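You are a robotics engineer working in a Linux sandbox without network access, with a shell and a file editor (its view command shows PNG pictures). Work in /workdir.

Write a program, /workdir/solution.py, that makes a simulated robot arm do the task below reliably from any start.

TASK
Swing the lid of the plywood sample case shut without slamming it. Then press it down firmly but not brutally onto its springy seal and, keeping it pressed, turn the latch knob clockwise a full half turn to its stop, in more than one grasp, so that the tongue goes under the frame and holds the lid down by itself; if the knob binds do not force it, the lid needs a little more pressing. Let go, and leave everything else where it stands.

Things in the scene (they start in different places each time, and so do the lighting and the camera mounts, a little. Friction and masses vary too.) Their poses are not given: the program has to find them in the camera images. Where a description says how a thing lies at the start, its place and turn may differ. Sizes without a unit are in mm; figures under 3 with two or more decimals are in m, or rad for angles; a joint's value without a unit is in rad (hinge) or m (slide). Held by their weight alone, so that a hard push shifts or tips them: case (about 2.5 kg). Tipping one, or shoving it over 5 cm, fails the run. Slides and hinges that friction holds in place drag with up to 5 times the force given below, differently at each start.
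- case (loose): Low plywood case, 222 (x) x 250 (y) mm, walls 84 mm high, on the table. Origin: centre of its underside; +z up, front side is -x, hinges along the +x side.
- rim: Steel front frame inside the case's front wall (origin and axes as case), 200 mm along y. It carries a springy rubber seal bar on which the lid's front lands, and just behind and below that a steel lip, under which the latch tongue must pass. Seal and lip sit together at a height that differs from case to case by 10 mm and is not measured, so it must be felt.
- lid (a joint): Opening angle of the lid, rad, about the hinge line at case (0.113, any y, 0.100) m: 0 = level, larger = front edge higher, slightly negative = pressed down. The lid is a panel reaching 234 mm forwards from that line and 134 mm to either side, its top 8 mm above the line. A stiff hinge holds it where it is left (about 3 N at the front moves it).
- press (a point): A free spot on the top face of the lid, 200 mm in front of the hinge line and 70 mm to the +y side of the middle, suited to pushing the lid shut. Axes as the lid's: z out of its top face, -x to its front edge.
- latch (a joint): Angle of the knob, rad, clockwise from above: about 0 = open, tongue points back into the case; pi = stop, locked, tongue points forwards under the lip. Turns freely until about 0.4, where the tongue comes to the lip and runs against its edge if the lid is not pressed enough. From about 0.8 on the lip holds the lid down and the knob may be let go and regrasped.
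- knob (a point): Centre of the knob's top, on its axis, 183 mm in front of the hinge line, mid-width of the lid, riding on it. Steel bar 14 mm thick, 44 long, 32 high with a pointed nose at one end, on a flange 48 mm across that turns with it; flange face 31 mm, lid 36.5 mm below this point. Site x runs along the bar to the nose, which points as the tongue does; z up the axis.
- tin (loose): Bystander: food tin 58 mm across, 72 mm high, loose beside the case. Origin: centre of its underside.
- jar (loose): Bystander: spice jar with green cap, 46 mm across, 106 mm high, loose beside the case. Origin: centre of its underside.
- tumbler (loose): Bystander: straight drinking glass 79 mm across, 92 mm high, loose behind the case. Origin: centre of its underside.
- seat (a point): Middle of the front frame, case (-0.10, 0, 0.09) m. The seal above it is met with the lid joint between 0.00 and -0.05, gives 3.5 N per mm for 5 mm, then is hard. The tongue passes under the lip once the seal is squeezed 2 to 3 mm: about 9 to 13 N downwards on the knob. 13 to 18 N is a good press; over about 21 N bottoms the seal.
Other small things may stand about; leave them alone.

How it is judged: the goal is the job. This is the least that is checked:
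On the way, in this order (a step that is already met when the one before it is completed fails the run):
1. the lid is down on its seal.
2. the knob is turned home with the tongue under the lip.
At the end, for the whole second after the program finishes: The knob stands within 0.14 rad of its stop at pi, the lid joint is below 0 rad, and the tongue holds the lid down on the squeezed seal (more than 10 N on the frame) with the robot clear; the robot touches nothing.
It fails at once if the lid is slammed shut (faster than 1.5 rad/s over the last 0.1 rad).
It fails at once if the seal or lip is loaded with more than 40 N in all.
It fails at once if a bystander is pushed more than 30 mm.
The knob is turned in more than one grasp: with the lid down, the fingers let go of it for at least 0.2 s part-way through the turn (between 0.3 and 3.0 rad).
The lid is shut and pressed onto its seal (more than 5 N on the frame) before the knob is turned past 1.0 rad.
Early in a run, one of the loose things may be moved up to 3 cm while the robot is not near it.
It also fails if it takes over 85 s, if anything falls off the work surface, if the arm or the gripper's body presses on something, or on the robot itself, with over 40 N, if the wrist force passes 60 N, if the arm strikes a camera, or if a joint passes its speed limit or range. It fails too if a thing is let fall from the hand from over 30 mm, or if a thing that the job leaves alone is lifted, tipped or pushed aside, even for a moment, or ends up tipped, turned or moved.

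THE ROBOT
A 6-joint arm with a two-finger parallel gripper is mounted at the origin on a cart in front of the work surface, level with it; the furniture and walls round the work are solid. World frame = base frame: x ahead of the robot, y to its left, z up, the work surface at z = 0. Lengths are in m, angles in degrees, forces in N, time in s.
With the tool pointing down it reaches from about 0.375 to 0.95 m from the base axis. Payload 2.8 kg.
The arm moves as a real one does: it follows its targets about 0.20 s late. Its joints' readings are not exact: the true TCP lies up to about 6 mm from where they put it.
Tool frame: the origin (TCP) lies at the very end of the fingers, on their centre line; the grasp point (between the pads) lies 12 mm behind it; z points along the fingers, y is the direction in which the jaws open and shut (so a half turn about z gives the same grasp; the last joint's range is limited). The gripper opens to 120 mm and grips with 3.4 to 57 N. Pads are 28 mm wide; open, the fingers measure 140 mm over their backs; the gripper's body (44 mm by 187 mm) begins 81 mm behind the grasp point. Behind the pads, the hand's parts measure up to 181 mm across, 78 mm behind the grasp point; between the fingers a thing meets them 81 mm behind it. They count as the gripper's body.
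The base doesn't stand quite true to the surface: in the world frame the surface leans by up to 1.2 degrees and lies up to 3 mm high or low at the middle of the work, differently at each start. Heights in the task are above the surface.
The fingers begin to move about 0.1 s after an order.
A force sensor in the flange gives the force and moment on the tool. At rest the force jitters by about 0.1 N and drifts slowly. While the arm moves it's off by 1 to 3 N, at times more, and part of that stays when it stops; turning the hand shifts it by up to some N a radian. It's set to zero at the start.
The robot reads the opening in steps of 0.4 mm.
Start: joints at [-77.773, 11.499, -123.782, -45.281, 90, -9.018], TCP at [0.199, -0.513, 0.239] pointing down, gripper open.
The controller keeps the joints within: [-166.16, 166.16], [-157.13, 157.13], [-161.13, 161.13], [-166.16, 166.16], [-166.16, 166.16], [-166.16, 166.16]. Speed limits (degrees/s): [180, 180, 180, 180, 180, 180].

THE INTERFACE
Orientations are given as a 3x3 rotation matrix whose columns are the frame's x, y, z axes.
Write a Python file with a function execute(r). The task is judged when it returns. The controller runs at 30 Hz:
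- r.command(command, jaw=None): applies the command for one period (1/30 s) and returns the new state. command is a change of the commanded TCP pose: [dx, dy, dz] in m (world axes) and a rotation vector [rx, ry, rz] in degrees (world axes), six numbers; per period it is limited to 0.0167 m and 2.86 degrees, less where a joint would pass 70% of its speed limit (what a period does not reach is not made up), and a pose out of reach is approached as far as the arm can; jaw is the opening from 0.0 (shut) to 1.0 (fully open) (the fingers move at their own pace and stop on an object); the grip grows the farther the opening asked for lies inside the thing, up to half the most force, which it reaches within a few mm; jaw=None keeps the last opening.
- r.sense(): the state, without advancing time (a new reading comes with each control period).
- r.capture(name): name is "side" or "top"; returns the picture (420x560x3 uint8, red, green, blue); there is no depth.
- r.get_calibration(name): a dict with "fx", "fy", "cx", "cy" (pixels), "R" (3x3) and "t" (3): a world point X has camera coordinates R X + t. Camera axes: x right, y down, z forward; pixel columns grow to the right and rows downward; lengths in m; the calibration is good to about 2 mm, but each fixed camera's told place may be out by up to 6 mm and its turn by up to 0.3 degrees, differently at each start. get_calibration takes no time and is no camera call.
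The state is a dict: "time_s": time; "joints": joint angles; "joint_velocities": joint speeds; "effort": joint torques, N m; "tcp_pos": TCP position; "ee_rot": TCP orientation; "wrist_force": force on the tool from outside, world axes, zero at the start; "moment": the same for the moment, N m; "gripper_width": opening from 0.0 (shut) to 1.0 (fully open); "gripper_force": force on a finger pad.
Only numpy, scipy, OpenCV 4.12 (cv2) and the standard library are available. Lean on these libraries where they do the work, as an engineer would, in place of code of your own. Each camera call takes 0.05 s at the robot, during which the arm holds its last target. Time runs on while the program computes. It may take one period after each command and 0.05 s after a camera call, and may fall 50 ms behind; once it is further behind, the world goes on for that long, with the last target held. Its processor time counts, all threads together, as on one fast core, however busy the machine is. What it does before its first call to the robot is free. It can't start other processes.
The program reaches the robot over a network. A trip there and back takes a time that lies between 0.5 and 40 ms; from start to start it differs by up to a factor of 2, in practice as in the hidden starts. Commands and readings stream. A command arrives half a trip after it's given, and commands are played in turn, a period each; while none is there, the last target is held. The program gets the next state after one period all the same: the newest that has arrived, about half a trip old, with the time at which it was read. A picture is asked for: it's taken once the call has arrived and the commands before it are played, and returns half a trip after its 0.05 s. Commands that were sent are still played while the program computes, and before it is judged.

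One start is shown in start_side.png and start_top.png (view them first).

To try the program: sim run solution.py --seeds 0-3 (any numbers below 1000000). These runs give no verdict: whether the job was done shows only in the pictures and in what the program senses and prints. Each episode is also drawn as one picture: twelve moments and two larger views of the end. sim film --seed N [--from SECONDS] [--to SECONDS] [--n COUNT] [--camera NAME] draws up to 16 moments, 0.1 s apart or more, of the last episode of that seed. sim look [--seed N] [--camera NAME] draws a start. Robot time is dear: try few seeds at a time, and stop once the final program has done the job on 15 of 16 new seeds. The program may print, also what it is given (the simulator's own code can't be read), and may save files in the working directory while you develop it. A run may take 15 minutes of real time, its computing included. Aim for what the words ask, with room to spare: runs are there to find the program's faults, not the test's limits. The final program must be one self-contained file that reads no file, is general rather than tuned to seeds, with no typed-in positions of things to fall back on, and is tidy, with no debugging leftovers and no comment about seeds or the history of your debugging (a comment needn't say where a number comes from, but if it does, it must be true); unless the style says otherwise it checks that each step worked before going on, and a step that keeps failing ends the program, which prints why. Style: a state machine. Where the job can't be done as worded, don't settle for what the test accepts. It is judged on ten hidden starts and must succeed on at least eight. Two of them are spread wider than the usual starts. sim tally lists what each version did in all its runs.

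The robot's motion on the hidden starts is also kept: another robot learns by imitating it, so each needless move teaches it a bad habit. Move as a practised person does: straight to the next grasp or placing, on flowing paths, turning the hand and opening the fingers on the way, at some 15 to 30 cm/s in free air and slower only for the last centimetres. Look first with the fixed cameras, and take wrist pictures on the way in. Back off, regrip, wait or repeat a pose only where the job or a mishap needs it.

View /workdir/start_side.png

View /workdir/start_top.png

```bash
cd /workdir; ls -la; sim --help; sim run --help; sim look --help; sim film --help; python -V; nproc
```

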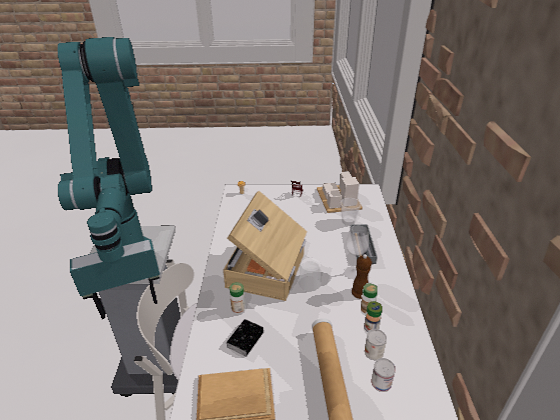

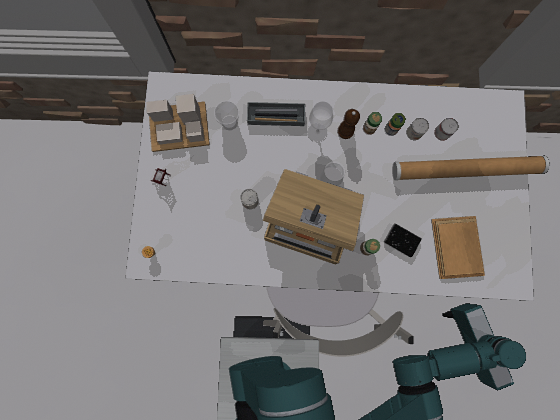

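```text
total 608
drwxr-xr-x  3 agent agent   4096 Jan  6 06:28 .
drwxr-xr-x 23 root  root    4096 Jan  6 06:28 ..
drwxr-xr-x  2 agent agent   4096 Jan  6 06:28 pics
-rw-r--r--  1 agent agent 333885 Jan  1  1970 start_side.png
-rw-r--r--  1 agent agent 270419 Jan  1  1970 start_top.png
usage: sim [-h] {run,look,film,tally} ...

positional arguments:
  {run,look,film,tally}

options:
  -h, --help            show this help message and exit
usage: sim run [-h] [--seeds SEEDS] [--film] program

positional arguments:
  program

options:
  -h, --help     show this help message and exit
  --seeds SEEDS
  --film
usage: sim look [-h] [--seed SEED] [--camera CAMERA]

options:
  -h, --help       show this help message and exit
  --seed SEED
  --camera CAMERA
usage: sim film [-h] [--seed SEED] [--from START] [--to STOP] [--n N]
                [--camera CAMERA]

options:
  -h, --help       show this help message and exit
  --seed SEED
  --from START
  --to STOP
  --n N
  --camera CAMERA
Python 3.13.15
4
```

```bash
cd /workdir; mkdir -p data; cat > grab.py <<'E'
import numpy as np, cv2, pickle, time, os
def execute(r):
    d={}
    for n in("side","top"):
        d[n]=r.capture(n); d[n+"_cal"]=r.get_calibration(n)
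    d["s"]=r.sense()
    k=len(os.listdir("data"))
    pickle.dump(d,open("data/g%d_%d.pkl"%(k,int(time.time()*1000)%100000),"wb"))
    print(d["side_cal"],d["top_cal"],d["s"])
E
time sim run grab.py --seeds 0-1; ls data pics; time sim look --seed 2; sim tally
```

```text
seed 0: ran (1.46 s)
  peaks (forces smoothed over 0.04 s; joint_speed as a share of its limit): {'wrist_N': 0.25, 'joint_speed': 0.0}
  printed:
    {'fx': 420.99250017618965, 'fy': 420.99250017618965, 'cx': 277.11945665379494, 'cy': 211.52289927054622, 'R': array([[ 0.99954306, -0.02262275, -0.02004715],
           [-0.029433  , -0.57741077, -0.8159231 ],
           [ 0.00688299,  0.81614032, -0.57781278]]), 't': array([-0.56003366,  0.13950701,  1.63258705])} {'fx': 433.1082326286711, 'fy': 433.1082326286711, 'cx': 277.6329514832775, 'cy': 207.53869241551666, 'R': array([[ 2.58810204e-03, -9.99958372e-01, -8.74963750e-03],
           [-9.83647193e-01, -9.69979616e-04, -1.80103469e-01],
           [ 1.80087485e-01,  9.07268252e-03, -9.83608756e-01]]), 't': array([-0.0018765 ,  0.6042557 ,  1.37438331])} {'time_s': 0.15, 'joints': array([ -77.77128541,   11.51261114, -124.16187999,  -45.01605259,
             89.99956288,   -9.01855179]), 'joint_velocities': array([ 0.0591499 ,  0.2117266 , -0.07179878,  0.25453764,  0.24925794,
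            0.05379911]), 'effort': array([-2.40732661e-01, -4.15552866e+01,  1.54874031e+01, -3.82334810e+00,
            1.02695504e-02, -4.58566764e-03]), 'tcp_pos': array([ 0.19838004, -0.50823029,  0.23443114]), 'ee_rot': array([[ 0.36237975, -0.93202733, -0.00244156],
           [-0.93196141, -0.36238354,  0.0112293 ],
           [-0.0113508 , -0.00179383, -0.99993397]]), 'wrist_force': array([-0.14042858,  0.06292116, -0.03532321]), 'moment': array([-0.01334178, -0.00052067,  0.00127235]), 'gripper_force': 0.0, 'gripper_width': 0.9997834776815455}
seed 1: ran (1.47 s)
  peaks (forces smoothed over 0.04 s; joint_speed as a share of its limit): {'wrist_N': 1.06, 'joint_speed': 0.01}
  printed:
    {'fx': 420.99250017618965, 'fy': 420.99250017618965, 'cx': 277.11945665379494, 'cy': 211.52289927054622, 'R': array([[ 0.99964813, -0.004054  , -0.02621408],
           [-0.02324591, -0.60989776, -0.79213909],
           [-0.01277658,  0.79246974, -0.6097774 ]]), 't': array([-0.56427585,  0.10996039,  1.65484727])} {'fx': 433.1082326286711, 'fy': 433.1082326286711, 'cx': 277.6329514832775, 'cy': 207.53869241551666, 'R': array([[-0.01901138, -0.99980588,  0.00517333],
           [-0.98998962,  0.01810045, -0.13997473],
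           [ 0.13985392, -0.00778266, -0.99014156]]), 't': array([-0.00709385,  0.570556  ,  1.39054455])} {'time_s': 0.1583, 'joints': array([ -77.77930923,   11.78466425, -124.16414565,  -45.00976051,
             89.99273388,   -9.01890599]), 'joint_velocities': array([ 0.07107265,  0.50694478, -0.98224604,  0.62131655, -0.18389832,
            0.04860352]), 'effort': array([ 3.78095439e-01, -2.30992361e+01,  1.52772450e+01, -3.79885849e+00,
            2.09446536e-02,  1.77853047e-03]), 'tcp_pos': array([ 0.19817379, -0.50776958,  0.23183486]), 'ee_rot': array([[ 0.36224066, -0.93207768, -0.00359308],
           [-0.93194371, -0.36225023,  0.01599055],
           [-0.01620603, -0.00244388, -0.99986569]]), 'wrist_force': array([-0.28548284,  0.97244906,  0.69594263]), 'moment': array([-0.00338724, -0.00638785, -0.00599845]), 'gripper_force': 0.0, 'gripper_width': 0.9997834776815455}
2 run
data:
g0_48251.pkl
g1_48482.pkl

pics:
picture: /workdir/pics/look_1.png
version 1, grab.py: 2 runs, on seeds 0-1; peak wrist force 1 N, highest fall 0 mm, largest shift of a thing to be left alone 0 mm
The program as it stands hasn't run.

real	0m12.322s
user	0m0.043s
sys	0m0.004s

real	0m4.673s
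user	0m0.027s
sys	0m0.019s
```

View /workdir/pics/look_1.png

```bash
cd /workdir; sed -i 's/^    print.*//' grab.py; sim run grab.py --seeds 2-15 | grep -c ran; ls data pics; python -c "
import cv2,pickle,glob,numpy as np
print(cv2.imread('pics/look_1.png').shape)
for f in glob.glob('data/g*'): 
    d=pickle.load(open(f,'rb')); print(f,d['s']['tcp_pos'])
"; python -c "import matplotlib; print(1)"
```

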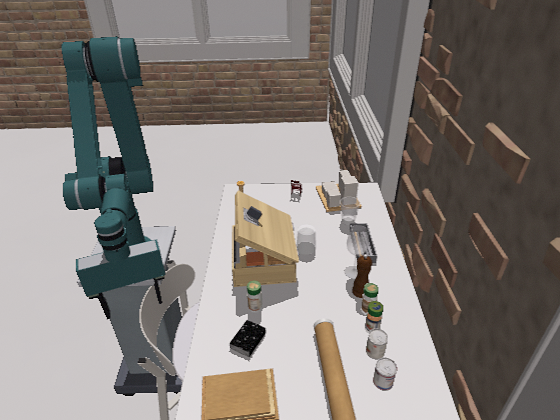

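```text
14
data:
g0_48251.pkl
g10_82614.pkl
g11_86000.pkl
g12_86927.pkl
g13_87317.pkl
g14_90181.pkl
g15_93283.pkl
g1_48482.pkl
g2_68151.pkl
g3_70619.pkl
g4_70732.pkl
g5_70789.pkl
g6_75467.pkl
g7_78726.pkl
g8_78983.pkl
g9_79340.pkl

pics:
look_1.png
(420, 560, 3)
data/g5_70789.pkl [ 0.19831846 -0.508285    0.23446959]
data/g15_93283.pkl [ 0.19897945 -0.51094863  0.23487799]
data/g8_78983.pkl [ 0.19903662 -0.51091019  0.23484446]
data/g0_48251.pkl [ 0.19838004 -0.50823029  0.23443114]
data/g6_75467.pkl [ 0.19887793 -0.51095841  0.23483358]
data/g7_78726.pkl [ 0.19833437 -0.50827739  0.23446774]
data/g13_87317.pkl [ 0.1983207  -0.50796445  0.23211721]
data/g11_86000.pkl [ 0.19908874 -0.51145648  0.23751075]
data/g4_70732.pkl [ 0.19898957 -0.51092156  0.23484993]
data/g12_86927.pkl [ 0.19892095 -0.51095596  0.23483237]
data/g9_79340.pkl [ 0.19817369 -0.50778611  0.23183789]
data/g1_48482.pkl [ 0.19817379 -0.50776958  0.23183486]
data/g2_68151.pkl [ 0.19832269 -0.5078043   0.23197396]
data/g14_90181.pkl [ 0.19826901 -0.50775381  0.23183942]
data/g3_70619.pkl [ 0.19840667 -0.50802774  0.23226051]
data/g10_82614.pkl [ 0.19824133 -0.50785211  0.23200241]
Traceback (most recent call last):
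  File "<string>", line 1, in <module>
    import matplotlib; print(1)
    ^^^^^^^^^^^^^^^^^
ModuleNotFoundError: No module named 'matplotlib'
```

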